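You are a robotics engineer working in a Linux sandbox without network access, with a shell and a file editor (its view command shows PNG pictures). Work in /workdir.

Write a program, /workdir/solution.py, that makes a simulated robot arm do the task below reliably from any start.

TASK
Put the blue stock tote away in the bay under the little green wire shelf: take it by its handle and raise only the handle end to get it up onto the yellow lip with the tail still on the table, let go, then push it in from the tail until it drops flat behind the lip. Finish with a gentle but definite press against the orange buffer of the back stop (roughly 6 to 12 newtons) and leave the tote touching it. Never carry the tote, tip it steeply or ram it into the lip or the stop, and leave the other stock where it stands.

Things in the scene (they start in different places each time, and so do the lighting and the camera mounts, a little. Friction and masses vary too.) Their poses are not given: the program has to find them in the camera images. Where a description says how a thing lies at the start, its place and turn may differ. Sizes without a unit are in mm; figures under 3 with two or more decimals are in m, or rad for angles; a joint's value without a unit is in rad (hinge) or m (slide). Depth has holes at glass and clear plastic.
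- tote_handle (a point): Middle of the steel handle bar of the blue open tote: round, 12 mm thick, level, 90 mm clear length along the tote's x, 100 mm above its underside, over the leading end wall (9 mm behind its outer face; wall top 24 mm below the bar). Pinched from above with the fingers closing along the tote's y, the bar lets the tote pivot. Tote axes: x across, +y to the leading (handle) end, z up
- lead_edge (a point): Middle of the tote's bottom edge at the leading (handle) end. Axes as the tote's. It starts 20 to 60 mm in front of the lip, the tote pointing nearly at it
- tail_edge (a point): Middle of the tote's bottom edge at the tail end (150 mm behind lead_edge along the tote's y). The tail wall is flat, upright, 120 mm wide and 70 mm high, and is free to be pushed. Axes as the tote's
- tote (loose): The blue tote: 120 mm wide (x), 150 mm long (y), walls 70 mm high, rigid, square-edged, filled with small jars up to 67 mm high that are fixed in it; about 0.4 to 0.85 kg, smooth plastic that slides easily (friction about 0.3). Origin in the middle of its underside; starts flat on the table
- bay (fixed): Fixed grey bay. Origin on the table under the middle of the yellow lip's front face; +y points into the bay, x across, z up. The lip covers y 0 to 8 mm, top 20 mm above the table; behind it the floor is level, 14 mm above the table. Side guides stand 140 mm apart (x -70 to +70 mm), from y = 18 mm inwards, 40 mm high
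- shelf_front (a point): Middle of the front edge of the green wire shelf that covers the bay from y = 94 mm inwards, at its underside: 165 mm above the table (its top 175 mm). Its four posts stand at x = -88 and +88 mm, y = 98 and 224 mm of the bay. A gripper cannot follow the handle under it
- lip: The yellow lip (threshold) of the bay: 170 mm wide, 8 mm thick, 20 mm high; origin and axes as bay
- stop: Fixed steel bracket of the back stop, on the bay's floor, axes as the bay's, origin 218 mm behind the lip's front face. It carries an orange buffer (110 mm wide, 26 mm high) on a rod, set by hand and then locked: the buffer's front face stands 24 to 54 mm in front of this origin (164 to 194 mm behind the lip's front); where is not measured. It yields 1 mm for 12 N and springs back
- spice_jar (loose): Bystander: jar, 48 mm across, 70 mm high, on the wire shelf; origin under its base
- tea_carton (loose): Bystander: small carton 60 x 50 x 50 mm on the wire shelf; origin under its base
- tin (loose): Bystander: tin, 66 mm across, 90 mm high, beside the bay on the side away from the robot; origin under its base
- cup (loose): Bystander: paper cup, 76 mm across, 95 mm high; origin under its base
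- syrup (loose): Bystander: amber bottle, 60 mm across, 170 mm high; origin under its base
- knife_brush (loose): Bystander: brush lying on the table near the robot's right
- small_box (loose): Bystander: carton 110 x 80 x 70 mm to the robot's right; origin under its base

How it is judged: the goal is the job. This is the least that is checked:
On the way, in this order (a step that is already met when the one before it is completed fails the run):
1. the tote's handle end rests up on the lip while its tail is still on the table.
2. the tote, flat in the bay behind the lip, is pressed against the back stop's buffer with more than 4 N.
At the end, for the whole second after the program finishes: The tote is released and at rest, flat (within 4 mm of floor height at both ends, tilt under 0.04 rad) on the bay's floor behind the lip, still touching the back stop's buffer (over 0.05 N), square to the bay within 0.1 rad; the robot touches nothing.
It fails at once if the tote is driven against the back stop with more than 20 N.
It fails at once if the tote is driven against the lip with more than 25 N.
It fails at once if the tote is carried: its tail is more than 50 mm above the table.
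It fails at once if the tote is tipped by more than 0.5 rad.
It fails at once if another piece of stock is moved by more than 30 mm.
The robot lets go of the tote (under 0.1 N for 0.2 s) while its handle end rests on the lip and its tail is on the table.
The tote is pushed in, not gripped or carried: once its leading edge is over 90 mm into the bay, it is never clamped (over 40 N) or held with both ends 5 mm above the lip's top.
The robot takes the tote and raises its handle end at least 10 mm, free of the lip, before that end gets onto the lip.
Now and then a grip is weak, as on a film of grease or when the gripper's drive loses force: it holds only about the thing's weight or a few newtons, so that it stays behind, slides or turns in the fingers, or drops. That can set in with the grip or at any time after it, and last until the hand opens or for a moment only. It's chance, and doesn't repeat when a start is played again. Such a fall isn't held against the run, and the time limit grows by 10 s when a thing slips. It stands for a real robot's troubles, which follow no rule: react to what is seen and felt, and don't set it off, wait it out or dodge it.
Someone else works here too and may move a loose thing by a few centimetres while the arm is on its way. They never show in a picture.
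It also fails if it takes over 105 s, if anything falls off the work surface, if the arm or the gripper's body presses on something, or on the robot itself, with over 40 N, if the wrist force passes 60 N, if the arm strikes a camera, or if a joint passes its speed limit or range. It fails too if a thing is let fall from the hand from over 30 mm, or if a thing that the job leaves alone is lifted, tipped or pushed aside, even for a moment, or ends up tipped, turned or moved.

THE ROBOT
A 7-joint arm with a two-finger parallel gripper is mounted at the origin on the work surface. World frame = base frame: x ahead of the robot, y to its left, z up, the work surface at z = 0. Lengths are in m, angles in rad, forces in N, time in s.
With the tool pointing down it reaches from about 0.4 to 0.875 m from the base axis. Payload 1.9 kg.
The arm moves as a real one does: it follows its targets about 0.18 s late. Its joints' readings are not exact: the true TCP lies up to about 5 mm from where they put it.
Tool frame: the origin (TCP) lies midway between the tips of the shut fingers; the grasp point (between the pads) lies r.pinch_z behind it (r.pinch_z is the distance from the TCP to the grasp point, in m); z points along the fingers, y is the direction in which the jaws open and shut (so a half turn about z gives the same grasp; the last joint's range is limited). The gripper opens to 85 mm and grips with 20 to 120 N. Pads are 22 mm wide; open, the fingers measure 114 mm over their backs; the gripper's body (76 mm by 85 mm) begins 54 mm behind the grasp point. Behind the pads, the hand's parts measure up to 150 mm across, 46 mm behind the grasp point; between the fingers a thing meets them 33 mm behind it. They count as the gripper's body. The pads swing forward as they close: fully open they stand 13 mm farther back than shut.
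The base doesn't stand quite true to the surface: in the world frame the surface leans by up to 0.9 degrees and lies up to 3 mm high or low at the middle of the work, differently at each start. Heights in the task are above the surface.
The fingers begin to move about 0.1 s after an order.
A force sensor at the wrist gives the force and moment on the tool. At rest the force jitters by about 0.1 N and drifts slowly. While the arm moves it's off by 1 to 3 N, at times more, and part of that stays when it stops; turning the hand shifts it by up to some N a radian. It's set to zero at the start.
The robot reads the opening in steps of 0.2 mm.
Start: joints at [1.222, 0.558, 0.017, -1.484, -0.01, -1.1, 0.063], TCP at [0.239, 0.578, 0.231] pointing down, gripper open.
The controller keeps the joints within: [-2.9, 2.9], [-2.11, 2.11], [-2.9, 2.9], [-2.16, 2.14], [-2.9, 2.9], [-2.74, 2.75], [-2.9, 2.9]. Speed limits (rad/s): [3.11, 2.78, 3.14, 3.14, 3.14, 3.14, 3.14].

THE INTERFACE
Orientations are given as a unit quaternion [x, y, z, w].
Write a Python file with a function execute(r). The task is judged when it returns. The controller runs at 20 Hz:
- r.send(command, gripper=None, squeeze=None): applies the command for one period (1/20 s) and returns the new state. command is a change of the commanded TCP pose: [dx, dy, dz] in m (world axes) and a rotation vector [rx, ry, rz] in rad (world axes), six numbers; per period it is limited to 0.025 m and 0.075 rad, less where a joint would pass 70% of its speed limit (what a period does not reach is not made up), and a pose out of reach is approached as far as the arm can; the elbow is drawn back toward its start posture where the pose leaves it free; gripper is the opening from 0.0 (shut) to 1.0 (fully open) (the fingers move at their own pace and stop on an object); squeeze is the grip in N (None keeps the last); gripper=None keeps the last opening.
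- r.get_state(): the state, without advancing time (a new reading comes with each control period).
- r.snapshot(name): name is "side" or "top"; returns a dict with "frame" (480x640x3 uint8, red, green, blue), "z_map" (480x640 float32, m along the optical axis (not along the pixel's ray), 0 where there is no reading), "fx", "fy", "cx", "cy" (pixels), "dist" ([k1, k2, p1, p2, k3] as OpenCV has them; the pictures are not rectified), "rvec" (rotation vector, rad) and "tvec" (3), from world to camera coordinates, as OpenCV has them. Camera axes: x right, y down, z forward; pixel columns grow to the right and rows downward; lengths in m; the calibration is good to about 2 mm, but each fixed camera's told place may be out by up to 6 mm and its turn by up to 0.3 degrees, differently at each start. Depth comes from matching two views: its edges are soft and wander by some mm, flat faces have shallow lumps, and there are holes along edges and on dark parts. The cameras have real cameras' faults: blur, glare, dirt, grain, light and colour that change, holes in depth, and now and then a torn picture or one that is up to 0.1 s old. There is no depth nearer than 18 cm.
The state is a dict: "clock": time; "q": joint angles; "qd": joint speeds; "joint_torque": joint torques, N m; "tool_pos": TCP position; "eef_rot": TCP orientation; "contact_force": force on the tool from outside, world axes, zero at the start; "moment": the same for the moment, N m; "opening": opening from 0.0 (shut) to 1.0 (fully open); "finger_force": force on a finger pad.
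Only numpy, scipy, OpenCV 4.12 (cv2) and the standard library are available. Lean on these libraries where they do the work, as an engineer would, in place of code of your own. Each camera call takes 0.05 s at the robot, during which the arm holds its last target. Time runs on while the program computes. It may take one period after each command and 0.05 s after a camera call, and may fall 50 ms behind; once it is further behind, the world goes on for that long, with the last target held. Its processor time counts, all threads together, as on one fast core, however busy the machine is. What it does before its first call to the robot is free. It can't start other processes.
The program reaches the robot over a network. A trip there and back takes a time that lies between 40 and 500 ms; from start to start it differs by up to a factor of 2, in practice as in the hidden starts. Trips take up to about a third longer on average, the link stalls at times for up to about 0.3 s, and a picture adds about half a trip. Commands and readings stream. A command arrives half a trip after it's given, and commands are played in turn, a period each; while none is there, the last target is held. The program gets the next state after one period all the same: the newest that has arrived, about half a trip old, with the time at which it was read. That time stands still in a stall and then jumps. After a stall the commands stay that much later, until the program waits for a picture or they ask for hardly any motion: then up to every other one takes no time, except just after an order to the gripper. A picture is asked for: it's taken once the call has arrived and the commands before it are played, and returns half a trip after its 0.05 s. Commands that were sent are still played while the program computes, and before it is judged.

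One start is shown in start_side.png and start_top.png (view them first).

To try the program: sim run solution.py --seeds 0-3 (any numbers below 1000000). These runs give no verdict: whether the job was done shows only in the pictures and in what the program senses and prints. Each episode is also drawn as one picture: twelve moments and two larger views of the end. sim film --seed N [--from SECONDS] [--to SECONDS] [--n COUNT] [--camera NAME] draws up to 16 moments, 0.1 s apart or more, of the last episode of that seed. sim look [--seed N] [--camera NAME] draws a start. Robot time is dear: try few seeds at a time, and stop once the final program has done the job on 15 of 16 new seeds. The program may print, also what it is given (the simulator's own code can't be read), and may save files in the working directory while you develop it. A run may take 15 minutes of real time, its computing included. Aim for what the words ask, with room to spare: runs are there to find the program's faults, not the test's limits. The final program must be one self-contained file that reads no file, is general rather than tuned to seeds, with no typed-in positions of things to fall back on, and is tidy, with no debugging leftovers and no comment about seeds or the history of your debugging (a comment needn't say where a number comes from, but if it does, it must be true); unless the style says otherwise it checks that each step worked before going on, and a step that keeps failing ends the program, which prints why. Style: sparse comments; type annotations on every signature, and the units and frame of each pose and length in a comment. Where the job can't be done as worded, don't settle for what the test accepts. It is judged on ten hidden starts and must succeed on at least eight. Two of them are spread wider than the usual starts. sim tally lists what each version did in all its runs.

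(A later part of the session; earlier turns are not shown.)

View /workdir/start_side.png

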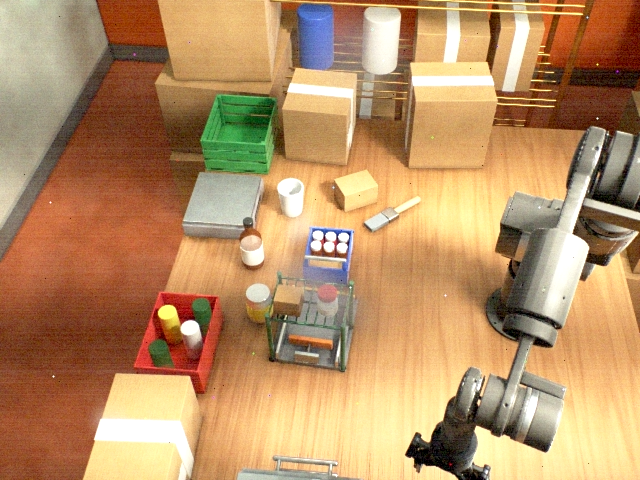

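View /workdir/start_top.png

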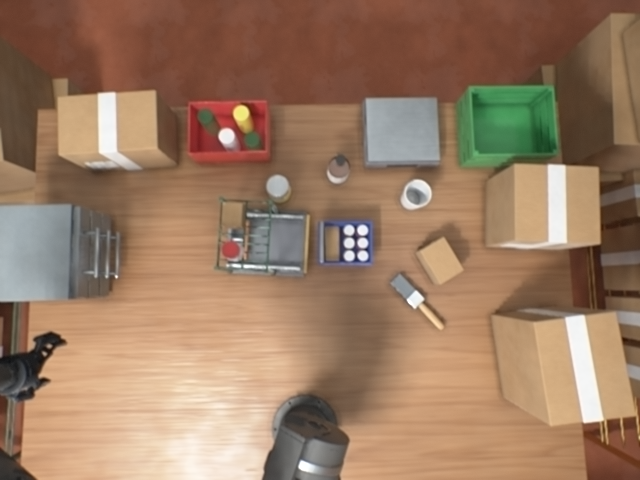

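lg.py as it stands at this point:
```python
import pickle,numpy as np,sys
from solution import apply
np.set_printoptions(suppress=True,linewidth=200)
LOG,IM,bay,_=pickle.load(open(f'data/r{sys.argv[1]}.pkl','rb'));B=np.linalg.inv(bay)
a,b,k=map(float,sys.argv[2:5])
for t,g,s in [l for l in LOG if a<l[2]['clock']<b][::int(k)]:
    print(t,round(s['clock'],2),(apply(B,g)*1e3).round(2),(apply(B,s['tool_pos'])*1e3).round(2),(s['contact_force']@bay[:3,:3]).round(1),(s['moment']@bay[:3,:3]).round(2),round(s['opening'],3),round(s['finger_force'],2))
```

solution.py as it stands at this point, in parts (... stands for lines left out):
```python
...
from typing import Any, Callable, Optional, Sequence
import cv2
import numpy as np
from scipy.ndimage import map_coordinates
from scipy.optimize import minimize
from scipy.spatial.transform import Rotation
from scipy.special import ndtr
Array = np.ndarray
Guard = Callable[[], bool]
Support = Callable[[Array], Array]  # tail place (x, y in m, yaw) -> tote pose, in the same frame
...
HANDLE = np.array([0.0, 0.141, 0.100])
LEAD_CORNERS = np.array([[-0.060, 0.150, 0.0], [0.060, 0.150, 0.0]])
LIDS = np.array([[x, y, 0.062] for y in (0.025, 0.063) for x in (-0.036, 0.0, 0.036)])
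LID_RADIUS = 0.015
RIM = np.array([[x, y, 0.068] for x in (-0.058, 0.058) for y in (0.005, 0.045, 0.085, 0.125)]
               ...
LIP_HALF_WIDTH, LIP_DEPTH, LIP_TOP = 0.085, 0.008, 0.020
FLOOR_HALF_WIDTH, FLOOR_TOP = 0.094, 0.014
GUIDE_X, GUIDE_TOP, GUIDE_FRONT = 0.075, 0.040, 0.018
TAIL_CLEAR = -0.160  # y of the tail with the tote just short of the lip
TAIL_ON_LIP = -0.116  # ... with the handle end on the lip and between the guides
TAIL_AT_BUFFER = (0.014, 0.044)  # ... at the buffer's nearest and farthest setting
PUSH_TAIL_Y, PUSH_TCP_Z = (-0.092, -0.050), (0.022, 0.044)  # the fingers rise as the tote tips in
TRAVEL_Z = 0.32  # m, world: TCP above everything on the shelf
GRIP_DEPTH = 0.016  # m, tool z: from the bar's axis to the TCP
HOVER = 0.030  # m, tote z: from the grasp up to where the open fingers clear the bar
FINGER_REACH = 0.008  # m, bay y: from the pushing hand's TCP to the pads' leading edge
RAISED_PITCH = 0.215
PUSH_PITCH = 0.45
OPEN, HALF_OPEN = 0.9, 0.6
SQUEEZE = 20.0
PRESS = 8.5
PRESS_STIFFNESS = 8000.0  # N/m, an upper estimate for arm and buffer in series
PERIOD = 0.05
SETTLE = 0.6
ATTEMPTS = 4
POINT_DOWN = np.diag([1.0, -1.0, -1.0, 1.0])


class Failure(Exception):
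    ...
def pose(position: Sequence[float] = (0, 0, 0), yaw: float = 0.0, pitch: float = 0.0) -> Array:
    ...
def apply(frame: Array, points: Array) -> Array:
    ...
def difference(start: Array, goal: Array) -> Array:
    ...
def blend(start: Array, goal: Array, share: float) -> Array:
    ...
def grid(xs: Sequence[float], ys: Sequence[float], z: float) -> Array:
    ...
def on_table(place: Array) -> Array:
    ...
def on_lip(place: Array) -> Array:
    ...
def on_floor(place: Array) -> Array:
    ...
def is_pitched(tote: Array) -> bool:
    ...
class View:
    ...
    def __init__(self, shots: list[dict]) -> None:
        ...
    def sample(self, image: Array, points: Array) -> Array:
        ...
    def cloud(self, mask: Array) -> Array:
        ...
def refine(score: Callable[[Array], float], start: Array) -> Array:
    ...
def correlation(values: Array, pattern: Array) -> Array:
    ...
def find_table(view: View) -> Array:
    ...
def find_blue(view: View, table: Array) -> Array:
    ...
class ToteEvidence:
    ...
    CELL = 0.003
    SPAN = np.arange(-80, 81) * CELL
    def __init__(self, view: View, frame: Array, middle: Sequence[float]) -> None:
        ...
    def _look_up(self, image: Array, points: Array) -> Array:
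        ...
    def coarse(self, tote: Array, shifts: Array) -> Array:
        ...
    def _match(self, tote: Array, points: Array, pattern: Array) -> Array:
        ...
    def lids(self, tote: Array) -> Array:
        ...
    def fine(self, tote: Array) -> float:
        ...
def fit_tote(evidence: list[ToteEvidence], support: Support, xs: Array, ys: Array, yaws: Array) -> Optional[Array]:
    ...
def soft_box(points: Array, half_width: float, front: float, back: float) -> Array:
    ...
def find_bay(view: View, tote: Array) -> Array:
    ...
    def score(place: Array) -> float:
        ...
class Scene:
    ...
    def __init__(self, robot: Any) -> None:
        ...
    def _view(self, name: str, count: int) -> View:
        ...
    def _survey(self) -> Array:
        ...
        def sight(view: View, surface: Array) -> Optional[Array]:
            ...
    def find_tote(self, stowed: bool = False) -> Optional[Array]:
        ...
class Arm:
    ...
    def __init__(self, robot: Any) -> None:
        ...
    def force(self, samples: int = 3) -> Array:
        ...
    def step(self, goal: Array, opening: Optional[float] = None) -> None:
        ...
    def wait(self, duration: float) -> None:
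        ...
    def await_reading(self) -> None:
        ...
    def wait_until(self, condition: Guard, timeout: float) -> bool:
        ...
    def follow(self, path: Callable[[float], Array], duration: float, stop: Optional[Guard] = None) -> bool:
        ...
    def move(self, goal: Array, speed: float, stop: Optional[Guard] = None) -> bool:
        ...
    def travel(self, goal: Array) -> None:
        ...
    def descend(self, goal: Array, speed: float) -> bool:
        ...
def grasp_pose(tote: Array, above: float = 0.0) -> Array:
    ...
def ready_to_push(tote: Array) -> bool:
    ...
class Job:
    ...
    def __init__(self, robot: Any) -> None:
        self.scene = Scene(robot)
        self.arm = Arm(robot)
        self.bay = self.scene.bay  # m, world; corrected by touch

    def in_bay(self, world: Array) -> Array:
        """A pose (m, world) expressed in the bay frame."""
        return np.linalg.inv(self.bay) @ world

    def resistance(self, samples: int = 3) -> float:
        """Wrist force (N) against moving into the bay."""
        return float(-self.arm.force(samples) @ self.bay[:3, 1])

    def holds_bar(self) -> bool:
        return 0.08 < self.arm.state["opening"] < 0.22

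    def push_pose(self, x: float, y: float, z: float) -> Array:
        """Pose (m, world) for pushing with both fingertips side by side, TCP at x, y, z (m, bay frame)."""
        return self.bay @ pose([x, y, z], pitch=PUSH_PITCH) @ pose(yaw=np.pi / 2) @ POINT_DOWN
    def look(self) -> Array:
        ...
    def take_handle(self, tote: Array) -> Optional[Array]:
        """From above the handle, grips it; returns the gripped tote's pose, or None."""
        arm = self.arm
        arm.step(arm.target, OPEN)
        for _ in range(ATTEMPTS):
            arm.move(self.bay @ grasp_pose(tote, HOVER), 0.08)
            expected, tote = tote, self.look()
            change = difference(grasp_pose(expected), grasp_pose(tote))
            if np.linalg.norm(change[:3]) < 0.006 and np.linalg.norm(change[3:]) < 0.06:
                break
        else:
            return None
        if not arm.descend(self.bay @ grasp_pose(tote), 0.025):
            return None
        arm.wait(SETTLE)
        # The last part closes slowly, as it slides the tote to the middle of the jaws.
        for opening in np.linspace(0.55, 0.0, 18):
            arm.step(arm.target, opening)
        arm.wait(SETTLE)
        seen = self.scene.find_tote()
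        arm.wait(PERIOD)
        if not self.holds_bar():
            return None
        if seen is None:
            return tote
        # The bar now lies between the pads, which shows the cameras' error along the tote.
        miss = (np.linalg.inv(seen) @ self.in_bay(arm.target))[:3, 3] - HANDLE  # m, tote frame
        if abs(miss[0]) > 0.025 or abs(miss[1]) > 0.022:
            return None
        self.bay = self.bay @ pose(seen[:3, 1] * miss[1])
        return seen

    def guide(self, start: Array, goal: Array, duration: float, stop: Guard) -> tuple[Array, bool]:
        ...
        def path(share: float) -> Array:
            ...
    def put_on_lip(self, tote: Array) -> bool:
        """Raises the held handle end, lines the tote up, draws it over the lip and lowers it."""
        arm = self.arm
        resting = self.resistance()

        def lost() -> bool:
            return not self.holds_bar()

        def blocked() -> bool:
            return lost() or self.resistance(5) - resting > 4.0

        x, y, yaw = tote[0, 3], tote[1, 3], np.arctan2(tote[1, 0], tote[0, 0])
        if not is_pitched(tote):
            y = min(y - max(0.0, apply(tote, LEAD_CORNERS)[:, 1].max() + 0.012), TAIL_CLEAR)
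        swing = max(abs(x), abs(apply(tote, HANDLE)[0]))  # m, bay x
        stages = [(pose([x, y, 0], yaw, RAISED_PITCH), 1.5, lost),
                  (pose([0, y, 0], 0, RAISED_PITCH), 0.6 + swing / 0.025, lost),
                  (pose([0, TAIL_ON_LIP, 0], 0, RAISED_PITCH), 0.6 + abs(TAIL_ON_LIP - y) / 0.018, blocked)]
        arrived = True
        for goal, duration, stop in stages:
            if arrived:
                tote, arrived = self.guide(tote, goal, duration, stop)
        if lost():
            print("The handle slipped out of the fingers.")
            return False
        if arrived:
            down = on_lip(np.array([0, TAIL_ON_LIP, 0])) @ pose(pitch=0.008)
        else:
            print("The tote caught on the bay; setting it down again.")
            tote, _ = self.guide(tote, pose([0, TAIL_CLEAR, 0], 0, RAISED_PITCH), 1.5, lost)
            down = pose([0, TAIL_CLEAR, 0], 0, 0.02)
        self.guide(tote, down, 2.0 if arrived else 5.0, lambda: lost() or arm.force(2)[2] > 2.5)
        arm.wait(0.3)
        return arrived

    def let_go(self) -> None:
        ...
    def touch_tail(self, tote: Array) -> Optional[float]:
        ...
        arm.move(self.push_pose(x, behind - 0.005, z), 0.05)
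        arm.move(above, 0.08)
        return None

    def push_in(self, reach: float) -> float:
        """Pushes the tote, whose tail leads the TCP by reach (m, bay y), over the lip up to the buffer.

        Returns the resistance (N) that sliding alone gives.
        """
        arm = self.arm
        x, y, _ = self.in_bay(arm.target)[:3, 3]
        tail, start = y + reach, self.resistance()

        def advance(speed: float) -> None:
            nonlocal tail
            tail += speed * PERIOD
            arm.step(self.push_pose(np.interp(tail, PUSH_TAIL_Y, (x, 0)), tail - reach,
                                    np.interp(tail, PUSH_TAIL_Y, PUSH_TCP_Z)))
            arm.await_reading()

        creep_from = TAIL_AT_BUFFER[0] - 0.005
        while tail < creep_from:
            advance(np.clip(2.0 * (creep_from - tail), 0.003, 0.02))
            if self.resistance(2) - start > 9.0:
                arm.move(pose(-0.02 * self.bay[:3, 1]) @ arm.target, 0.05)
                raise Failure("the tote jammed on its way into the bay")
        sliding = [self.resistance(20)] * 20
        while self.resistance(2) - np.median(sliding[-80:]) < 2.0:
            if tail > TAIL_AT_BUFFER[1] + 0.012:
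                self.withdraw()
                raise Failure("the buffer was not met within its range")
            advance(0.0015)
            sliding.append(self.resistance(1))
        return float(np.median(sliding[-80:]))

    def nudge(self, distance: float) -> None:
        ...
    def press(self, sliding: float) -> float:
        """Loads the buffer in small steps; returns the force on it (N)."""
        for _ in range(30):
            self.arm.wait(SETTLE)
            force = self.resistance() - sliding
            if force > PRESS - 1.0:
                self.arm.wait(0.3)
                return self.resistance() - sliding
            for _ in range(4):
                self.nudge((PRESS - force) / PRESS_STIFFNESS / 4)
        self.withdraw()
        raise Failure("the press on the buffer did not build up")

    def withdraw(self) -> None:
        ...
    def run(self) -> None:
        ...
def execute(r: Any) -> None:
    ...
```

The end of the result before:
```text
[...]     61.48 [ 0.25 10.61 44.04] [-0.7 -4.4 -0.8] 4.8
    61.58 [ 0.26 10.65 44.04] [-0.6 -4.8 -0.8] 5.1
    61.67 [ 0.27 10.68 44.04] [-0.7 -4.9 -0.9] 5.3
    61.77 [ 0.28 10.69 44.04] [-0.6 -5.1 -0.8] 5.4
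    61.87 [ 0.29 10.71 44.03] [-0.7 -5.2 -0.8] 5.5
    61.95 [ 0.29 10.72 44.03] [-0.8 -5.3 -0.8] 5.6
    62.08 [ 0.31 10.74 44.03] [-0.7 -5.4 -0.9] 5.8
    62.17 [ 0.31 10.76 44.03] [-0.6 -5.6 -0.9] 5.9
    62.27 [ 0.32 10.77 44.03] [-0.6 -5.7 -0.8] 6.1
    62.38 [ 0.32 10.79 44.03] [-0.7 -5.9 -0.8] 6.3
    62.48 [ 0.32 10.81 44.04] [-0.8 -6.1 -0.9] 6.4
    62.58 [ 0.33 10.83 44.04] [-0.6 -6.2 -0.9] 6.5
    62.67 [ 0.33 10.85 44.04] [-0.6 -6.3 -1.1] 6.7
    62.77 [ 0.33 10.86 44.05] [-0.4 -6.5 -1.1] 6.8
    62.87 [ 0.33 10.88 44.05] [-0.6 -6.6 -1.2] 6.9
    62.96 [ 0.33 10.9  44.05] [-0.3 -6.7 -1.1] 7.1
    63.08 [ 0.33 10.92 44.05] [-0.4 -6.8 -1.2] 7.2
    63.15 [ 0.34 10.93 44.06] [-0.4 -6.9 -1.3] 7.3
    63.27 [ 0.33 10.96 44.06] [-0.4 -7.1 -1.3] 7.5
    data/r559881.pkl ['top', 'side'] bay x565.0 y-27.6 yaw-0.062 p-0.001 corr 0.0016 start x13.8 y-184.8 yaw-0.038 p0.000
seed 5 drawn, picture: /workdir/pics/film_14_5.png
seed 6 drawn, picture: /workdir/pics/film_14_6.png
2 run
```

```bash
cd /workdir; python3 - <<'E'
s=open('solution.py').read()
def rep(a,b):
    global s
    assert s.count(a)==1,a
    s=s.replace(a,b)
rep("PRESS = 8.5\n","TOTE_FRICTION = 0.3\nPRESS = 8.5\n")
rep("corrected by touch\n","corrected by touch\n        self.empty_hand = np.zeros(3)  # N, world: the wrist's reading just before the grip\n")
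rep("    def holds_bar(",'''    def thrust(self, samples: int = 3) -> float:
        """Resistance (N) less the friction that the fingers add by bearing down on the tote."""
        return self.resistance(samples) - TOTE_FRICTION * float(self.arm.force(samples)[2])

    def holds_bar(''')
rep("        # The last part closes","        self.empty_hand = arm.force(5)\n        # The last part closes")
rep("        resting = self.resistance()\n","")
rep("self.resistance(5) - resting > 4.0","(self.empty_hand - arm.force(5)) @ self.bay[:3, 1] > 4.0")
rep("arm.force(2)[2] > 2.5)","arm.force(2)[2] - self.empty_hand[2] > 2.5)")
rep("Returns the resistance (N) that","Returns the thrust (N) that")
rep("[self.resistance(20)]","[self.thrust(20)]")
rep("while self.resistance(2) - np","while self.thrust(2) - np")
rep("append(self.resistance(1))","append(self.thrust(1))")
rep("force = self.resistance() - sliding","force = self.thrust() - sliding")
rep("return self.resistance() - sliding","return self.thrust() - sliding")
open('solution.py','w').write(s)
E
cat solution.py dbg_tail.py > dbg.py; sim run dbg.py --seeds 10-15
```

```text
seed 10: ran (71.98 s, 1.32 s of it while the program computed)
  peaks (forces smoothed over 0.04 s; joint_speed as a share of its limit): {'wrist_N': 12.15, 'joint_speed': 0.33}
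  printed:
      9.7 find_tote   x7.5 y-204.5 yaw0.081 p0.000
     13.8 find_tote   x7.3 y-202.5 yaw0.083 p0.000
     13.8 take_handle x7.3 y-202.5 yaw0.083 p0.000 Fy -5.7 0.8 Fz -0.9 3.0 end [-0.6 -2.   3. ] op0.131 ff20.8
     15.4 guide       x7.3 y-202.5 yaw0.083 p0.213 True Fy -2.2 1.6 Fz -3.8 5.5 end [-0.8  0.3 -2.4] op0.131 ff20.6
     16.3 guide       x0.0 y-202.5 yaw-0.000 p0.213 True Fy -0.6 0.5 Fz -3.2 -1.8 end [ 1.6  0.2 -2. ] op0.131 ff20.5
     21.8 guide       x0.0 y-116.0 yaw-0.000 p0.213 True Fy -1.2 1.3 Fz -3.4 -0.5 end [ 0.4 -0.7 -2.9] op0.131 ff20.2
     23.8 guide       x0.0 y-116.0 yaw-0.000 p0.178 True Fy -0.9 2.3 Fz -2.8 0.4 end [ 1.   1.6 -0.3] op0.131 ff20.4
     25.7 let_go      None Fy -0.2 1.4 Fz -0.9 0.9 end [0.1 0.3 0.2] op0.601 ff0.0
     28.9 find_tote   x0.4 y-117.4 yaw0.003 p0.168
     34.3 touch_tail  0.0081 Fy -2.8 0.4 Fz -0.8 0.8 end [-0.3 -2.8  0.8] op0.601 ff1.1
     62.7 push_in     1.9804 Fy -4.5 -0.0 Fz -1.8 1.4 end [-1.  -4.5  1.3] op0.601 ff2.1
     65.2 press       7.5383 Fy -11.1 -4.8 Fz 1.4 5.2 end [ -2.1 -11.    5. ] op0.601 ff5.4
     70.0 withdraw    None Fy -11.3 0.2 Fz -0.3 5.1 end [-0.3 -0.2  0.3] op0.601 ff0.0
     70.5 find_tote   x1.1 y40.3 yaw-0.002 p0.000
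    Tote stowed (seen); buffer pressed with 7.5 N.
    data/r626784.pkl ['top', 'side'] bay x535.5 y-41.2 yaw-0.174 p0.008 corr -0.002 start x7.2 y-204.5 yaw0.079 p0.000
seed 11: ran (68.61 s, 1.73 s of it while the program computed)
  peaks (forces smoothed over 0.04 s; joint_speed as a share of its limit): {'wrist_N': 42.61, 'joint_speed': 0.39}
  printed:
      7.9 find_tote   x-16.5 y-172.8 yaw-0.087 p0.000
     12.1 find_tote   x-16.7 y-181.0 yaw-0.085 p0.000
     12.1 take_handle x-16.7 y-181.0 yaw-0.085 p0.000 Fy -0.6 7.4 Fz -1.2 1.1 end [-1.8  0.3 -0.2] op0.131 ff20.4
     13.5 guide       x-16.7 y-181.0 yaw-0.085 p0.208 False Fy -0.5 3.5 Fz -2.0 45.4 end [-1.8 -0.5 45.4] op0.051 ff30.1
    The handle slipped out of the fingers.
     15.3 let_go      None Fy -1.1 0.7 Fz -0.4 10.2 end [-0.6  0.1 -0.4] op0.601 ff0.0
     16.3 find_tote   x-16.3 y-192.1 yaw-0.073 p0.000
     17.1 find_tote   x-16.2 y-191.9 yaw-0.073 p0.000
    The tote does not lie well on the lip yet.
     19.5 find_tote   x-16.1 y-191.7 yaw-0.074 p0.000
     23.8 find_tote   x-16.2 y-191.4 yaw-0.075 p0.000
     23.9 take_handle x-16.2 y-191.4 yaw-0.075 p0.000 Fy -1.0 1.3 Fz -0.6 5.3 end [-1.8  1.2  4.8] op0.131 ff20.9
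     25.4 guide       x-16.2 y-191.4 yaw-0.075 p0.213 True Fy -1.3 9.0 Fz -4.3 41.1 end [-0.6 -0.7 -4.1] op0.131 ff20.0
     26.7 guide       x0.0 y-191.4 yaw-0.000 p0.213 True Fy -1.4 1.5 Fz -7.0 -1.8 end [-1.7 -0.3 -3.4] op0.129 ff20.4
     31.5 guide       x0.0 y-116.0 yaw-0.000 p0.213 True Fy -1.6 1.0 Fz -4.5 -2.0 end [-0.6 -1.1 -3.5] op0.129 ff20.1
     33.0 guide       x0.0 y-116.0 yaw-0.000 p0.182 False Fy -1.6 2.0 Fz -3.6 4.6 end [-2.3 -1.6  4.6] op0.129 ff20.9
     35.1 let_go      None Fy -5.1 0.3 Fz -0.9 20.3 end [-0.4 -0.1  0.7] op0.601 ff0.0
     38.5 find_tote   x0.1 y-118.6 yaw0.001 p0.166
     43.7 touch_tail  0.0094 Fy -3.6 0.3 Fz -0.6 1.1 end [-0.5 -3.6  0.8] op0.601 ff1.3
     59.0 push_in     2.5955 Fy -5.0 -0.6 Fz -2.4 1.6 end [-0.9 -5.  -1.6] op0.601 ff2.2
     62.3 press       8.0228 Fy -10.2 -5.2 Fz -2.1 1.2 end [ -2.5 -10.   -2. ] op0.601 ff4.8
     66.5 withdraw    None Fy -10.3 0.0 Fz -2.7 0.3 end [-0.4 -0.9 -0.1] op0.601 ff0.0
     67.1 find_tote   x-0.1 y19.8 yaw0.007 p0.000
    Tote stowed (seen); buffer pressed with 8.0 N.
    data/r206990.pkl ['top', 'side'] bay x503.5 y170.1 yaw-0.229 p-0.005 corr 0.0074 start x-16.8 y-172.8 yaw-0.094 p0.000
seed 12: ran (68.47 s, 1.09 s of it while the program computed)
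  peaks (forces smoothed over 0.04 s; joint_speed as a share of its limit): {'wrist_N': 22.28, 'joint_speed': 0.36}
  printed:
      7.8 find_tote   x-9.4 y-200.7 yaw-0.081 p0.000
     11.8 find_tote   x-9.4 y-199.8 yaw-0.090 p0.000
     11.9 take_handle x-9.4 y-199.8 yaw-0.090 p0.000 Fy -1.1 2.7 Fz -0.8 19.1 end [-4.8  2.3 19.1] op0.131 ff22.0
     13.4 guide       x-9.4 y-199.8 yaw-0.090 p0.213 True Fy -0.1 3.9 Fz -2.7 23.3 end [ 0.3  0.1 -2.2] op0.131 ff20.1
     14.4 guide       x0.0 y-199.8 yaw-0.000 p0.213 True Fy -0.3 0.5 Fz -2.1 -0.8 end [-0.8  0.  -0.9] op0.131 ff20.4
     19.7 guide       x0.0 y-116.0 yaw-0.000 p0.213 True Fy -0.9 1.2 Fz -1.9 0.3 end [-0.  -0.4 -1.4] op0.131 ff20.1
     21.8 guide       x0.0 y-116.0 yaw-0.000 p0.178 True Fy -0.5 1.8 Fz -1.6 1.1 end [-0.8 -0.3 -0.9] op0.131 ff20.2
     23.7 let_go      None Fy 0.1 1.3 Fz -0.9 0.5 end [-0.1  0.1  0.2] op0.601 ff0.0
     26.8 find_tote   x1.2 y-116.4 yaw0.008 p0.169
     32.3 touch_tail  0.0083 Fy -2.0 0.5 Fz -0.6 1.0 end [-0.5 -2.   0.8] op0.601 ff0.8
     58.9 push_in     1.1982 Fy -3.5 0.4 Fz -1.5 1.2 end [-1.3 -3.5  0.4] op0.601 ff1.8
     62.2 press       7.5596 Fy -10.2 -3.9 Fz 0.6 4.6 end [ -2.  -10.1   4.6] op0.601 ff5.0
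     66.5 withdraw    None Fy -10.2 0.6 Fz -0.4 4.6 end [-0.2 -0.1  0.4] op0.601 ff0.0
     67.0 find_tote   x0.2 y35.9 yaw0.005 p0.000
    Tote stowed (seen); buffer pressed with 7.6 N.
    data/r464979.pkl ['top', 'side'] bay x479.9 y36.9 yaw-0.167 p-0.004 corr -0.0009 start x-9.7 y-200.6 yaw-0.087 p-0.000
seed 13: ran (57.4 s, 0.92 s of it while the program computed)
  peaks (forces smoothed over 0.04 s; joint_speed as a share of its limit): {'wrist_N': 13.3, 'joint_speed': 0.34}
  printed:
      7.8 find_tote   x-20.8 y-171.5 yaw-0.116 p0.000
     11.9 find_tote   x-21.0 y-173.8 yaw-0.118 p0.000
     12.0 take_handle x-21.0 y-173.8 yaw-0.118 p0.000 Fy 0.2 3.2 Fz -2.4 3.5 end [0.1 2.6 2.3] op0.129 ff20.9
     13.5 guide       x-21.0 y-173.8 yaw-0.118 p0.213 True Fy -0.5 2.6 Fz -3.9 3.0 end [ 1.1 -0.5 -2.9] op0.129 ff20.5
     15.0 guide       x0.0 y-173.8 yaw0.000 p0.213 True Fy -0.5 0.8 Fz -3.7 -1.0 end [-0.4  0.1 -1. ] op0.129 ff21.1
     18.8 guide       x0.0 y-116.0 yaw0.000 p0.213 True Fy -1.3 1.3 Fz -3.1 -0.7 end [ 0.7 -0.7 -2.7] op0.129 ff20.4
     20.9 guide       x0.0 y-116.0 yaw0.000 p0.178 True Fy -0.8 2.5 Fz -2.9 1.2 end [1.2 1.9 0.1] op0.129 ff20.6
     23.1 let_go      None Fy -0.4 2.3 Fz -0.6 0.6 end [ 0.7  1.  -0.2] op0.601 ff0.0
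     26.4 find_tote   x0.7 y-115.6 yaw0.010 p0.170
     31.6 touch_tail  0.0092 Fy -3.5 -0.0 Fz -0.8 0.6 end [-0.  -3.5  0.6] op0.601 ff1.2
     47.3 push_in     2.5757 Fy -5.3 -0.3 Fz -2.0 1.7 end [-0.6 -5.3  1.7] op0.601 ff2.3
     50.6 press       8.0407 Fy -12.4 -5.6 Fz 1.9 5.8 end [ -2.4 -12.4   5.7] op0.601 ff5.8
     55.4 withdraw    None Fy -12.4 -0.0 Fz -0.8 5.8 end [-0.1 -1.  -0.2] op0.601 ff0.0
     56.0 find_tote   x0.6 y19.6 yaw0.010 p0.000
    Tote stowed (seen); buffer pressed with 8.0 N.
    data/r279819.pkl ['top', 'side'] bay x526.2 y5.1 yaw-0.124 p0.003 corr 0.0022 start x-20.8 y-171.3 yaw-0.115 p0.000
seed 14: ran (55.48 s, 1.02 s of it while the program computed)
  peaks (forces smoothed over 0.04 s; joint_speed as a share of its limit): {'wrist_N': 12.02, 'joint_speed': 0.31}
  printed:
      8.1 find_tote   x7.5 y-187.3 yaw0.052 p0.000
     12.3 find_tote   x7.9 y-188.7 yaw0.055 p0.000
     12.3 take_handle x7.9 y-188.7 yaw0.055 p0.000 Fy -0.0 1.5 Fz -3.3 0.4 end [-0.8  1.1 -3.2] op0.129 ff20.6
     13.9 guide       x7.9 y-188.7 yaw0.055 p0.213 True Fy -1.0 2.1 Fz -4.6 -2.6 end [-0.6 -1.  -4.6] op0.129 ff20.5
     14.8 guide       x0.0 y-188.7 yaw-0.000 p0.213 True Fy -0.5 2.7 Fz -4.8 -0.6 end [ 1.6  0.  -2.5] op0.129 ff20.8
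     19.5 guide       x0.0 y-116.0 yaw0.000 p0.213 True Fy -1.4 0.0 Fz -4.0 -2.3 end [ 0.  -1.  -3.4] op0.129 ff20.4
     21.5 guide       x0.0 y-116.0 yaw0.000 p0.178 True Fy -1.2 3.0 Fz -3.6 1.3 end [0.2 2.5 0.7] op0.129 ff20.7
     23.5 let_go      None Fy -0.3 2.4 Fz -0.8 0.6 end [-0.4  0.3  0.2] op0.601 ff0.0
     26.6 find_tote   x0.8 y-115.6 yaw0.002 p0.170
     31.9 touch_tail  0.0080 Fy -2.1 0.8 Fz -0.7 0.7 end [-0.  -2.1  0.3] op0.601 ff1.1
     43.9 push_in     2.3888 Fy -4.1 0.3 Fz -2.2 1.9 end [-0.4 -4.  -2.1] op0.601 ff1.9
     48.0 press       8.5077 Fy -11.4 -2.1 Fz -2.2 1.5 end [ -3.  -11.3   1.4] op0.601 ff5.7
     53.5 withdraw    None Fy -11.5 0.6 Fz -2.9 1.5 end [-0.3  0.1 -0. ] op0.601 ff0.0
     54.0 find_tote   x-1.1 y14.8 yaw-0.003 p0.000
    Tote stowed (seen); buffer pressed with 8.5 N.
    data/r546633.pkl ['top', 'side'] bay x492.8 y-23.4 yaw0.183 p-0.008 corr 0.0014 start x7.3 y-187.2 yaw0.052 p-0.000
seed 15: ran (65.48 s, 1.06 s of it while the program computed)
  peaks (forces smoothed over 0.04 s; joint_speed as a share of its limit): {'wrist_N': 12.38, 'joint_speed': 0.36}
  printed:
      8.7 find_tote   x-0.3 y-203.8 yaw-0.037 p0.000
     13.2 find_tote   x0.2 y-201.4 yaw-0.035 p0.000
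     13.3 take_handle x0.2 y-201.4 yaw-0.035 p0.000 Fy -5.0 -0.1 Fz -2.8 1.7 end [-0.1 -0.8 -2.6] op0.129 ff20.9
     14.8 guide       x0.2 y-201.4 yaw-0.035 p0.213 True Fy -1.1 -0.1 Fz -3.3 -1.1 end [ 1.4 -0.4 -1.1] op0.129 ff21.0
     15.7 guide       x0.0 y-201.4 yaw0.000 p0.213 True Fy -1.2 -0.4 Fz -2.2 -1.0 end [-0.4 -1.  -1.8] op0.129 ff21.1
     21.0 guide       x0.0 y-116.0 yaw-0.000 p0.213 True Fy -2.0 -0.5 Fz -2.0 -0.8 end [ 0.3 -1.4 -1.7] op0.129 ff20.9
     23.1 guide       x0.0 y-116.0 yaw-0.000 p0.178 True Fy -1.7 1.3 Fz -1.8 1.6 end [-0.2  0.9  0.5] op0.129 ff21.1
     25.1 let_go      None Fy -0.9 0.5 Fz -0.7 0.7 end [ 0.3 -0.7  0.1] op0.601 ff0.0
     28.4 find_tote   x0.9 y-114.6 yaw0.006 p0.172
     33.6 touch_tail  0.0093 Fy -2.2 0.7 Fz -0.1 1.3 end [-0.4 -2.2  1.3] op0.601 ff1.0
     55.4 push_in     1.3358 Fy -4.4 0.2 Fz -1.0 2.5 end [-0.8 -4.4  2.5] op0.601 ff2.1
     58.7 press       8.0682 Fy -11.1 -4.7 Fz 2.8 5.7 end [ -2.3 -11.1   5.6] op0.601 ff5.5
     63.3 withdraw    None Fy -11.1 0.8 Fz 0.1 5.8 end [-0.1  0.3  0.5] op0.601 ff0.0
     64.0 find_tote   x0.6 y27.6 yaw0.010 p0.000
    Tote stowed (seen); buffer pressed with 8.1 N.
    data/r286350.pkl ['top', 'side'] bay x480.0 y-6.5 yaw-0.229 p0.012 corr -0.0023 start x-0.3 y-203.6 yaw-0.036 p-0.000
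seed 10 drawn, picture: /workdir/pics/film_20_10.png
seed 11 drawn, picture: /workdir/pics/film_20_11.png
seed 12 drawn, picture: /workdir/pics/film_20_12.png
seed 13 drawn, picture: /workdir/pics/film_20_13.png
seed 14 drawn, picture: /workdir/pics/film_20_14.png
seed 15 drawn, picture: /workdir/pics/film_20_15.png
6 run
```

```bash
cd /workdir; sed -i "s/round(s\['finger_force'\],2))/round(s['finger_force'],2),(s['q'][:5]).round(3),s['joint_torque'][[1,3]].round(0))/; s/,(s\['moment'\]@bay\[:3,:3\]).round(2)//" lg.py; python3 lg.py 206990 9.6 14.2 2; echo; python3 lg.py 206990 21.5 25 2; echo; python3 lg.py 206990 31.5 34 2; echo; python3 lg.py 464979 9 12.8 2
```

```text
take_handle 9.62 [ -4.93 -40.09  84.  ] [ -4.86 -39.89  84.06] [-0.6  0.3  0.1] 0.901 0.0 [ 0.445  0.617 -0.153 -1.909  0.139] [-30.  -4.]
take_handle 9.72 [ -4.93 -40.09  84.  ] [ -4.9  -39.91  83.86] [-0.6  0.4  0.3] 0.901 0.0 [ 0.444  0.617 -0.151 -1.909  0.138] [-33.  -4.]
take_handle 9.78 [ -4.93 -40.09  84.  ] [ -4.93 -39.93  83.74] [-0.6  0.3  0.3] 0.901 0.0 [ 0.443  0.617 -0.151 -1.909  0.137] [-35.  -4.]
take_handle 9.92 [ -4.93 -40.09  84.  ] [ -5.02 -40.    83.49] [-0.8  0.3  0.4] 0.901 0.0 [ 0.442  0.617 -0.149 -1.91   0.135] [-41.  -4.]
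take_handle 10.03 [ -4.93 -40.09  84.  ] [ -5.09 -40.05  83.3 ] [-0.8  0.3  0.3] 0.901 0.0 [ 0.441  0.617 -0.147 -1.91   0.134] [-46.  -4.]
take_handle 10.11 [ -4.93 -40.09  84.  ] [ -5.14 -40.1   83.16] [-0.6  0.5  0.1] 0.872 0.0 [ 0.44   0.617 -0.146 -1.911  0.133] [-51.  -4.]
take_handle 10.22 [ -4.93 -40.09  84.  ] [ -5.21 -40.16  82.96] [-0.5  0.3  0.5] 0.681 0.0 [ 0.439  0.617 -0.145 -1.911  0.132] [-59.  -4.]
take_handle 10.3 [ -4.93 -40.09  84.  ] [ -5.25 -40.18  82.84] [-0.5  0.3  0.5] 0.547 0.0 [ 0.439  0.617 -0.144 -1.911  0.131] [-64.  -4.]
take_handle 10.43 [ -4.93 -40.09  84.  ] [ -5.33 -40.24  82.64] [-0.5  0.4  0.2] 0.36 0.0 [ 0.438  0.617 -0.143 -1.912  0.129] [-74.  -4.]
take_handle 10.51 [ -4.93 -40.09  84.  ] [ -5.15 -39.74  82.82] [1.  2.3 0.5] 0.3 0.32 [ 0.437  0.617 -0.141 -1.912  0.129] [-72.  -5.]
take_handle 10.62 [ -4.93 -40.09  84.  ] [ -4.73 -39.5   83.58] [-1.2 -0.6  0. ] 0.229 0.0 [ 0.436  0.615 -0.14  -1.912  0.127] [-68.  -6.]
take_handle 10.69 [ -4.93 -40.09  84.  ] [ -4.61 -39.46  83.87] [0.7 3.  0.5] 0.189 1.96 [ 0.436  0.614 -0.139 -1.912  0.127] [-68.  -5.]
take_handle 10.82 [ -4.93 -40.09  84.  ] [ -4.86 -39.87  83.98] [-0.6  1.9  1.1] 0.131 20.57 [ 0.435  0.613 -0.138 -1.913  0.125] [-68.  -5.]
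take_handle 10.9 [ -4.93 -40.09  84.  ] [ -4.88 -39.89  83.98] [-0.5  2.   0.2] 0.131 20.49 [ 0.434  0.613 -0.137 -1.914  0.124] [-69.  -5.]
take_handle 10.98 [ -4.93 -40.09  84.  ] [ -4.88 -39.89  83.98] [-0.4  2.   0.2] 0.131 20.5 [ 0.433  0.613 -0.137 -1.914  0.123] [-69.  -5.]
take_handle 11.12 [ -4.93 -40.09  84.  ] [ -4.92 -39.94  83.99] [-0.4  1.8 -0.3] 0.131 20.43 [ 0.432  0.613 -0.135 -1.914  0.122] [-70.  -5.]
take_handle 11.22 [ -4.93 -40.09  84.  ] [ -4.96 -39.98  83.99] [-0.3  1.6 -0.5] 0.131 20.38 [ 0.432  0.612 -0.134 -1.914  0.121] [-70.  -4.]
take_handle 12.13 [ -4.93 -40.09  84.  ] [ -5.03 -40.03  83.99] [-1.8  0.3 -0.2] 0.131 20.38 [ 0.429  0.611 -0.131 -1.916  0.117] [-70.  -3.]
guide 12.22 [ -4.94 -40.3   84.36] [ -5.02 -40.03  84.  ] [-1.8  0.3 -0. ] 0.131 20.38 [ 0.429  0.611 -0.131 -1.916  0.117] [-70.  -3.]
guide 12.32 [ -5.   -40.89  85.38] [ -5.03 -40.03  83.99] [-1.8  0.5 -0.1] 0.131 20.38 [ 0.429  0.611 -0.131 -1.916  0.117] [-70.  -2.]
guide 12.42 [ -5.08 -41.83  86.95] [ -5.02 -40.03  84.  ] [-1.9  0.3 -0.2] 0.131 20.38 [ 0.429  0.611 -0.131 -1.916  0.117] [-72.  -3.]
guide 12.53 [ -5.18 -43.07  88.96] [ -4.33 -39.85  84.21] [-1.3 -0.2 -1.2] 0.131 20.21 [ 0.427  0.61  -0.129 -1.916  0.117] [-77.  -5.]
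guide 12.61 [ -5.31 -44.57  91.32] [ -4.16 -40.05  84.57] [-0.7  2.  -1.7] 0.129 20.07 [ 0.423  0.608 -0.125 -1.918  0.117] [-78.  -5.]
guide 12.73 [ -5.46 -46.28  93.9 ] [ -3.82 -41.86  86.26] [-0.4  1.3 -1.9] 0.129 19.45 [ 0.409  0.6   -0.116 -1.925  0.119] [-77.  -5.]
guide 12.81 [ -5.62 -48.16  96.61] [ -4.11 -42.37  87.57] [-0.3  2.1 -1.6] 0.129 19.45 [ 0.397  0.593 -0.109 -1.931  0.129] [-76.  -5.]
guide 12.93 [ -5.78 -50.14  99.35] [ -4.56 -43.8   90.25] [-0.4  1.8 -1.7] 0.129 19.45 [ 0.372  0.578 -0.093 -1.942  0.148] [-74.  -5.]
guide 13.01 [ -5.96 -52.16 102.03] [ -4.81 -44.92  92.05] [-0.4  1.9 -1.5] 0.129 19.45 [ 0.353  0.569 -0.082 -1.95   0.161] [-73.  -5.]
guide 13.11 [ -6.13 -54.15 104.56] [ -5.11 -46.62  94.61] [-0.6  1.6 -1.2] 0.129 19.46 [ 0.326  0.556 -0.065 -1.961  0.18 ] [-71.  -5.]
guide 13.22 [ -6.29 -56.02 106.86] [ -5.32 -48.89  97.77] [-0.7  1.8 -1.5] 0.127 19.46 [ 0.291  0.54  -0.044 -1.974  0.204] [-69.  -5.]
guide 13.33 [ -6.43 -57.69 108.84] [ -5.35 -51.08 100.79] [-0.4  2.2  0.5] 0.125 19.46 [ 0.258  0.526 -0.023 -1.986  0.226] [-55.  -3.]
guide 13.42 [ -6.55 -59.08 110.44] [ -4.64 -51.79 102.82] [-0.4  3.1 11.1] 0.116 20.16 [ 0.242  0.518 -0.014 -1.99   0.238] [-58.  -8.]
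guide 13.53 [ -6.63 -60.09 111.57] [ -3.5  -52.56 105.45] [-1.8 -0.5 45.4] 0.051 30.06 [ 0.219  0.509  0.    -1.996  0.256] [-55. -14.]
let_go 13.63 [ -6.63 -60.09 111.57] [ -4.83 -55.33 107.32] [-0.9 -0.2 -0.1] 0.0 0.0 [ 0.189  0.498  0.018 -2.007  0.278] [-61.  -3.]
let_go 13.73 [ -6.63 -60.09 111.57] [ -6.25 -57.37 108.23] [-0.7  0.2  0. ] 0.0 0.0 [ 0.161  0.491  0.035 -2.017  0.299] [-65.  -4.]
let_go 13.82 [ -6.63 -60.09 111.57] [ -6.21 -58.69 109.74] [-0.9  0.3  0.1] 0.0 0.0 [ 0.139  0.484  0.048 -2.023  0.317] [-61.  -4.]
let_go 13.93 [ -6.63 -60.09 111.57] [ -6.2  -59.89 111.19] [-0.7  0.2  0.2] 0.029 0.0 [ 0.12   0.479  0.059 -2.028  0.332] [-56.  -3.]
let_go 14.03 [ -6.63 -60.09 111.57] [ -6.18 -60.28 111.69] [-0.5  0.1  0.3] 0.127 0.0 [ 0.114  0.477  0.062 -2.029  0.339] [-58.  -3.]
let_go 14.12 [ -6.63 -60.09 111.57] [ -6.36 -60.04 111.7 ] [-0.5  0.2  0.2] 0.249 0.0 [ 0.114  0.477  0.062 -2.029  0.342] [-58.  -4.]

take_handle 21.57 [ -5.66 -50.77  84.  ] [ -5.53 -50.51  84.13] [-0.5  0.5  0.3] 0.901 0.0 [ 0.386  0.595 -0.094 -1.942  0.08 ] [-26.  -4.]
take_handle 21.65 [ -5.66 -50.77  84.  ] [ -5.54 -50.51  84.13] [-0.6  0.5  0.3] 0.901 0.0 [ 0.386  0.595 -0.094 -1.942  0.08 ] [-25.  -4.]
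take_handle 21.76 [ -5.66 -50.77  84.  ] [ -5.54 -50.51  84.12] [-0.7  0.5  0.3] 0.75 0.0 [ 0.386  0.595 -0.094 -1.942  0.08 ] [-25.  -4.]
take_handle 21.87 [ -5.66 -50.77  84.  ] [ -5.54 -50.5   84.12] [-0.6  0.4  0.4] 0.563 0.0 [ 0.386  0.595 -0.094 -1.942  0.08 ] [-25.  -4.]
take_handle 21.97 [ -5.66 -50.77  84.  ] [ -5.54 -50.5   84.12] [-0.6  0.5  0.2] 0.396 0.0 [ 0.386  0.595 -0.094 -1.942  0.08 ] [-24.  -4.]
take_handle 22.07 [ -5.66 -50.77  84.  ] [ -5.54 -50.49  84.12] [-0.5  0.4  0.3] 0.327 0.0 [ 0.386  0.595 -0.094 -1.942  0.08 ] [-24.  -4.]
take_handle 22.15 [ -5.66 -50.77  84.  ] [ -5.54 -50.49  84.12] [-0.5  0.5  0.3] 0.267 0.0 [ 0.386  0.595 -0.094 -1.942  0.08 ] [-24.  -4.]
take_handle 22.27 [ -5.66 -50.77  84.  ] [ -5.54 -50.49  84.11] [-0.7  0.5  0.2] 0.198 0.0 [ 0.386  0.595 -0.093 -1.942  0.08 ] [-24.  -4.]
take_handle 22.29 [ -5.66 -50.77  84.  ] [ -5.54 -50.49  84.11] [-0.6  0.6  0.2] 0.178 0.0 [ 0.386  0.595 -0.093 -1.942  0.08 ] [-23.  -4.]
take_handle 22.47 [ -5.66 -50.77  84.  ] [ -5.52 -50.5   84.14] [-1.9  1.3  4.7] 0.131 20.89 [ 0.386  0.594 -0.093 -1.942  0.08 ] [-23.  -5.]
take_handle 22.54 [ -5.66 -50.77  84.  ] [ -5.53 -50.5   84.14] [-1.8  1.2  4.8] 0.131 20.89 [ 0.386  0.594 -0.093 -1.942  0.08 ] [-23.  -5.]
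take_handle 22.65 [ -5.66 -50.77  84.  ] [ -5.52 -50.5   84.14] [-1.8  1.1  5. ] 0.131 20.89 [ 0.386  0.594 -0.093 -1.942  0.08 ] [-22.  -5.]
take_handle 22.77 [ -5.66 -50.77  84.  ] [ -5.52 -50.5   84.14] [-1.7  1.1  4.8] 0.131 20.89 [ 0.386  0.594 -0.093 -1.942  0.08 ] [-22.  -5.]
take_handle 22.85 [ -5.66 -50.77  84.  ] [ -5.52 -50.5   84.14] [-1.7  1.2  4.9] 0.131 20.89 [ 0.386  0.594 -0.093 -1.942  0.08 ] [-22.  -5.]
guide 23.92 [ -5.66 -50.82  84.09] [ -5.52 -50.5   84.14] [-1.8  1.1  4.8] 0.131 20.89 [ 0.386  0.594 -0.093 -1.942  0.08 ] [-18.  -6.]
guide 24.01 [ -5.69 -51.23  84.8 ] [ -5.52 -50.5   84.14] [-1.9  1.3  4.8] 0.131 20.89 [ 0.386  0.594 -0.093 -1.942  0.08 ] [-18.  -6.]
guide 24.11 [ -5.75 -52.01  86.1 ] [ -5.52 -50.5   84.14] [-1.9  1.2  4.9] 0.131 20.89 [ 0.386  0.594 -0.093 -1.942  0.08 ] [-19.  -6.]
guide 24.22 [ -5.83 -53.1   87.91] [ -5.51 -50.5   84.13] [-3.2  1.8  6.8] 0.131 21.05 [ 0.386  0.594 -0.093 -1.942  0.08 ] [-26.  -8.]
guide 24.31 [ -5.94 -54.48  90.1 ] [ -5.51 -50.54  83.93] [-5.6  6.  30.3] 0.131 23.15 [ 0.384  0.594 -0.091 -1.943  0.08 ] [-43.  -9.]
guide 24.42 [ -6.06 -56.09  92.58] [ -5.49 -50.45  83.76] [-6.6  7.4 41.1] 0.131 24.11 [ 0.376  0.593 -0.086 -1.944  0.086] [-58. -13.]
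guide 24.48 [ -6.19 -57.9   95.24] [ -5.48 -50.39  83.95] [-2.   8.5 20.3] 0.131 22.37 [ 0.369  0.589 -0.081 -1.948  0.092] [-62. -12.]
guide 24.62 [ -6.34 -59.83  97.98] [ -7.41 -53.6   84.35] [-0.5  1.  -2.5] 0.129 20.02 [ 0.345  0.58  -0.067 -1.961  0.107] [-82.  -5.]
guide 24.69 [ -6.49 -61.84 100.71] [ -7.8  -55.19  85.91] [-0.7  0.1 -3.5] 0.131 19.96 [ 0.328  0.571 -0.058 -1.968  0.119] [-83.  -5.]
guide 24.82 [ -6.64 -63.86 103.32] [ -7.26 -57.34  90.87] [-0.8 -1.3 -4.2] 0.131 19.92 [ 0.295  0.552 -0.038 -1.98   0.142] [-71.  -4.]
guide 24.9 [ -6.79 -65.8  105.74] [ -6.9  -58.67  94.12] [-0.8 -0.5 -4.1] 0.131 19.96 [ 0.27   0.539 -0.024 -1.989  0.159] [-66.  -4.]

guide 31.52 [ -0.07   5.23 112.51] [ -0.08   4.28 112.57] [-0.7 -0.8 -3.4] 0.129 20.1 [ 0.162  0.515  0.091 -1.957  0.416] [-25.  25.]
guide 31.59 [ -0.07   5.3  112.45] [  0.08   4.37 112.58] [-0.8 -0.8 -3.2] 0.129 20.11 [ 0.163  0.515  0.09  -1.956  0.416] [-25.  25.]
guide 31.72 [ -0.07   5.42 112.35] [  0.12   4.77 112.56] [-0.5 -1.2 -3.4] 0.129 20.09 [ 0.164  0.515  0.09  -1.956  0.416] [-25.  25.]
guide 31.81 [ -0.07   5.59 112.19] [  0.09   5.14 112.56] [-0.4 -1.2 -3.6] 0.129 20.09 [ 0.164  0.515  0.09  -1.955  0.417] [-25.  25.]
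guide 31.89 [ -0.07   5.8  112.  ] [  0.06   5.33 112.55] [-0.4 -1.2 -3.6] 0.129 20.09 [ 0.165  0.515  0.09  -1.955  0.417] [-25.  25.]
guide 32.0 [ -0.07   6.05 111.77] [  0.     5.52 112.5 ] [-0.2 -1.3 -3.4] 0.129 20.1 [ 0.165  0.516  0.09  -1.955  0.417] [-24.  25.]
guide 32.11 [ -0.07   6.34 111.51] [  0.01   5.73 112.35] [-0.6 -1.3 -3.2] 0.129 20.1 [ 0.165  0.516  0.09  -1.955  0.418] [-24.  25.]
guide 32.22 [ -0.07   6.64 111.23] [  0.08   5.95 112.16] [-0.5 -0.8 -2.9] 0.129 20.13 [ 0.165  0.516  0.09  -1.955  0.418] [-24.  26.]
guide 32.29 [ -0.07   6.97 110.94] [  0.07   6.1  112.  ] [-0.6 -0.5 -2.5] 0.129 20.15 [ 0.166  0.517  0.09  -1.955  0.419] [-24.  26.]
guide 32.41 [ -0.07   7.3  110.63] [  0.05   6.34 111.73] [-0.5 -0.1 -1.7] 0.129 20.2 [ 0.166  0.517  0.09  -1.955  0.419] [-24.  26.]
guide 32.5 [ -0.07   7.64 110.32] [  0.04   6.55 111.5 ] [-0.4  0.7 -1.1] 0.129 20.25 [ 0.166  0.518  0.09  -1.955  0.42 ] [-23.  26.]
guide 32.6 [ -0.07   7.98 110.01] [  0.04   6.78 111.24] [-0.4  1.8 -0.1] 0.129 20.32 [ 0.166  0.518  0.09  -1.955  0.42 ] [-23.  27.]
guide 32.72 [ -0.07   8.3  109.7 ] [  0.02   6.96 110.86] [-0.5  2.  -0.2] 0.129 20.35 [ 0.167  0.519  0.09  -1.955  0.421] [-23.  27.]
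guide 32.82 [ -0.07   8.61 109.41] [  0.38   7.17 110.65] [-0.8 -0.4 -2.4] 0.129 20.23 [ 0.167  0.52   0.09  -1.954  0.421] [-24.  24.]
guide 32.92 [ -0.07   8.9  109.13] [  0.71   7.29 110.37] [-1.2  1.6 -0.5] 0.129 20.38 [ 0.167  0.521  0.09  -1.954  0.421] [-24.  24.]
guide 33.01 [ -0.07   9.17 108.89] [  0.8    7.46 110.18] [-1.5 -0.9  1.7] 0.129 20.52 [ 0.167  0.521  0.09  -1.954  0.423] [-22.  24.]
run 33.12 [ -0.07   9.29 108.77] [  0.84   7.54 110.03] [-3.1 -2.7  9.6] 0.129 21.33 [ 0.167  0.521  0.09  -1.954  0.423] [-20.  23.]
run 33.2 [ -0.07   9.29 108.77] [  0.85   7.59 109.96] [-3.5 -2.9 10.4] 0.129 21.46 [ 0.167  0.522  0.09  -1.954  0.423] [-18.  23.]
run 33.32 [ -0.07   9.29 108.77] [  0.87   7.67 109.85] [-4.5 -4.7 17.9] 0.129 22.09 [ 0.167  0.522  0.09  -1.954  0.424] [-16.  24.]
let_go 33.42 [ -0.07   9.29 108.77] [  0.88   7.73 109.83] [-4.9 -5.1 19.6] 0.129 22.25 [ 0.167  0.522  0.09  -1.954  0.424] [-15.  24.]
let_go 33.48 [ -0.07   9.29 108.77] [  0.89   7.76 109.82] [-5.1 -5.  19.9] 0.129 22.27 [ 0.167  0.522  0.09  -1.954  0.425] [-15.  24.]
let_go 33.61 [ -0.07   9.29 108.77] [  0.89   7.79 109.82] [-5.  -5.  20.1] 0.129 22.29 [ 0.167  0.522  0.09  -1.954  0.425] [-14.  24.]
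let_go 33.69 [ -0.07   9.29 108.77] [  0.89   7.8  109.82] [-5.  -5.  20.2] 0.129 22.3 [ 0.167  0.522  0.09  -1.954  0.425] [-14.  24.]
let_go 33.82 [ -0.07   9.29 108.77] [  1.29   8.12 109.19] [-0.5 -0.2  0.2] 0.238 0.0 [ 0.167  0.523  0.09  -1.954  0.425] [-24.  24.]
let_go 33.9 [ -0.07   9.29 108.77] [  0.99   8.33 108.83] [-0.5 -0.2  0.1] 0.331 0.0 [ 0.168  0.524  0.09  -1.954  0.425] [-25.  23.]

take_handle 9.06 [  2.07 -59.29  84.  ] [  2.34 -59.64  88.63] [0.1 0.8 0.4] 0.901 0.0 [ 0.193  0.575 -0.223 -1.985  0.202] [-25.  -5.]
take_handle 9.14 [  2.07 -59.29  84.  ] [  2.24 -59.47  86.67] [0.2 0.4 0. ] 0.901 0.0 [ 0.192  0.578 -0.221 -1.986  0.204] [-25.  -5.]
take_handle 9.23 [  2.07 -59.29  84.  ] [  2.17 -59.34  85.14] [-0.   0.2  0.3] 0.901 0.0 [ 0.191  0.58  -0.219 -1.987  0.205] [-26.  -5.]
take_handle 9.35 [  2.07 -59.29  84.  ] [  2.14 -59.24  84.27] [-0.1  0.4  0.2] 0.901 0.0 [ 0.19   0.582 -0.218 -1.988  0.206] [-26.  -5.]
take_handle 9.45 [  2.07 -59.29  84.  ] [  2.2  -59.17  84.15] [-0.1  0.3  0.2] 0.901 0.0 [ 0.19   0.582 -0.218 -1.988  0.206] [-25.  -5.]
take_handle 9.55 [  2.07 -59.29  84.  ] [  2.19 -59.09  84.07] [0.  0.2 0.4] 0.901 0.0 [ 0.189  0.582 -0.217 -1.988  0.206] [-26.  -5.]
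take_handle 9.66 [  2.07 -59.29  84.  ] [  2.14 -59.02  83.99] [0.  0.3 0.4] 0.901 0.0 [ 0.189  0.582 -0.217 -1.988  0.206] [-27.  -5.]
take_handle 9.73 [  2.07 -59.29  84.  ] [  2.11 -58.97  83.94] [-0.1  0.3  0.4] 0.901 0.0 [ 0.189  0.582 -0.217 -1.989  0.206] [-28.  -5.]
take_handle 9.86 [  2.07 -59.29  84.  ] [  2.06 -58.9   83.86] [-0.1  0.2  0.5] 0.901 0.0 [ 0.188  0.582 -0.216 -1.989  0.206] [-29.  -5.]
take_handle 9.93 [  2.07 -59.29  84.  ] [  2.03 -58.86  83.82] [-0.1  0.3  0.2] 0.845 0.0 [ 0.188  0.582 -0.216 -1.989  0.206] [-31.  -5.]
take_handle 10.05 [  2.07 -59.29  84.  ] [  1.98 -58.79  83.74] [-0.   0.4  0.3] 0.652 0.0 [ 0.188  0.582 -0.215 -1.989  0.206] [-33.  -5.]
take_handle 10.15 [  2.07 -59.29  84.  ] [  1.94 -58.73  83.68] [-0.2  0.4  0.2] 0.472 0.0 [ 0.188  0.582 -0.215 -1.989  0.206] [-35.  -5.]
take_handle 10.24 [  2.07 -59.29  84.  ] [  1.9  -58.68  83.62] [0.  0.4 0.1] 0.358 0.0 [ 0.187  0.582 -0.215 -1.989  0.206] [-37.  -5.]
take_handle 10.35 [  2.07 -59.29  84.  ] [  1.86 -58.62  83.56] [0.  0.5 0. ] 0.285 0.0 [ 0.187  0.582 -0.214 -1.989  0.206] [-40.  -5.]
take_handle 10.43 [  2.07 -59.29  84.  ] [  1.83 -58.57  83.51] [0.  0.4 0.2] 0.229 0.0 [ 0.187  0.582 -0.214 -1.989  0.206] [-42.  -5.]
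take_handle 10.53 [  2.07 -59.29  84.  ] [  1.79 -58.53  83.45] [-0.  -0.9  0.5] 0.165 0.8 [ 0.187  0.582 -0.214 -1.989  0.206] [-45.  -5.]
take_handle 10.64 [  2.07 -59.29  84.  ] [  1.76 -58.52  83.45] [-1.   0.   7.1] 0.131 20.93 [ 0.186  0.582 -0.214 -1.99   0.206] [-48.  -5.]
take_handle 10.75 [  2.07 -59.29  84.  ] [  1.81 -58.65  83.47] [-0.7  2.7  5.1] 0.131 20.79 [ 0.187  0.582 -0.213 -1.99   0.205] [-49.  -5.]
take_handle 10.84 [  2.07 -59.29  84.  ] [  1.83 -58.69  83.47] [-1.2  0.6  5.5] 0.131 20.83 [ 0.187  0.582 -0.213 -1.99   0.204] [-51.  -5.]
take_handle 10.96 [  2.07 -59.29  84.  ] [  1.88 -58.69  83.43] [-3.6  1.5  9.7] 0.131 21.22 [ 0.186  0.582 -0.212 -1.99   0.202] [-53.  -6.]
take_handle 11.05 [  2.07 -59.29  84.  ] [  1.88 -58.69  83.4 ] [-4.7  1.6 13.1] 0.131 21.5 [ 0.186  0.582 -0.212 -1.99   0.202] [-53.  -6.]
take_handle 11.13 [  2.07 -59.29  84.  ] [  1.91 -58.69  83.39] [-4.3  1.6 14.4] 0.131 21.59 [ 0.185  0.582 -0.212 -1.99   0.202] [-54.  -6.]
guide 11.91 [  2.06 -59.34  84.09] [  2.02 -58.74  83.35] [-4.9  2.4 19.2] 0.131 22.02 [ 0.185  0.581 -0.211 -1.99   0.201] [-55.  -7.]
guide 12.03 [  2.03 -59.75  84.8 ] [  2.02 -58.73  83.35] [-4.9  2.2 19.2] 0.131 22.02 [ 0.185  0.581 -0.211 -1.99   0.201] [-55.  -7.]
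guide 12.12 [  1.96 -60.52  86.1 ] [  2.02 -58.74  83.35] [-5.1  2.9 19.3] 0.131 22.04 [ 0.185  0.581 -0.211 -1.99   0.201] [-59.  -7.]
guide 12.22 [  1.86 -61.62  87.91] [  2.3  -58.84  83.4 ] [-3.6  3.  12.7] 0.131 21.5 [ 0.182  0.581 -0.208 -1.99   0.201] [-64.  -9.]
guide 12.31 [  1.73 -62.99  90.1 ] [  2.   -59.59  83.5 ] [-0.2  2.   1.5] 0.131 20.46 [ 0.175  0.579 -0.204 -1.991  0.201] [-70.  -6.]
guide 12.4 [  1.59 -64.6   92.58] [  1.72 -61.38  84.09] [-0.4  0.3 -2.2] 0.131 20.15 [ 0.163  0.575 -0.196 -1.994  0.202] [-79.  -4.]
guide 12.52 [  1.43 -66.4   95.24] [  2.52 -62.32  86.49] [-0.5  0.4 -2.5] 0.131 20.12 [ 0.139  0.564 -0.183 -1.997  0.217] [-74.  -4.]
guide 12.62 [  1.25 -68.34  97.98] [  2.58 -63.52  89.67] [-0.4  0.4 -2.5] 0.131 20.05 [ 0.11   0.552 -0.166 -2.     0.234] [-70.  -4.]
guide 12.72 [  1.07 -70.35 100.71] [  2.39 -65.03  92.56] [-0.4  0.1 -2.7] 0.131 20.04 [ 0.08   0.54  -0.149 -2.002  0.251] [-68.  -4.]
```

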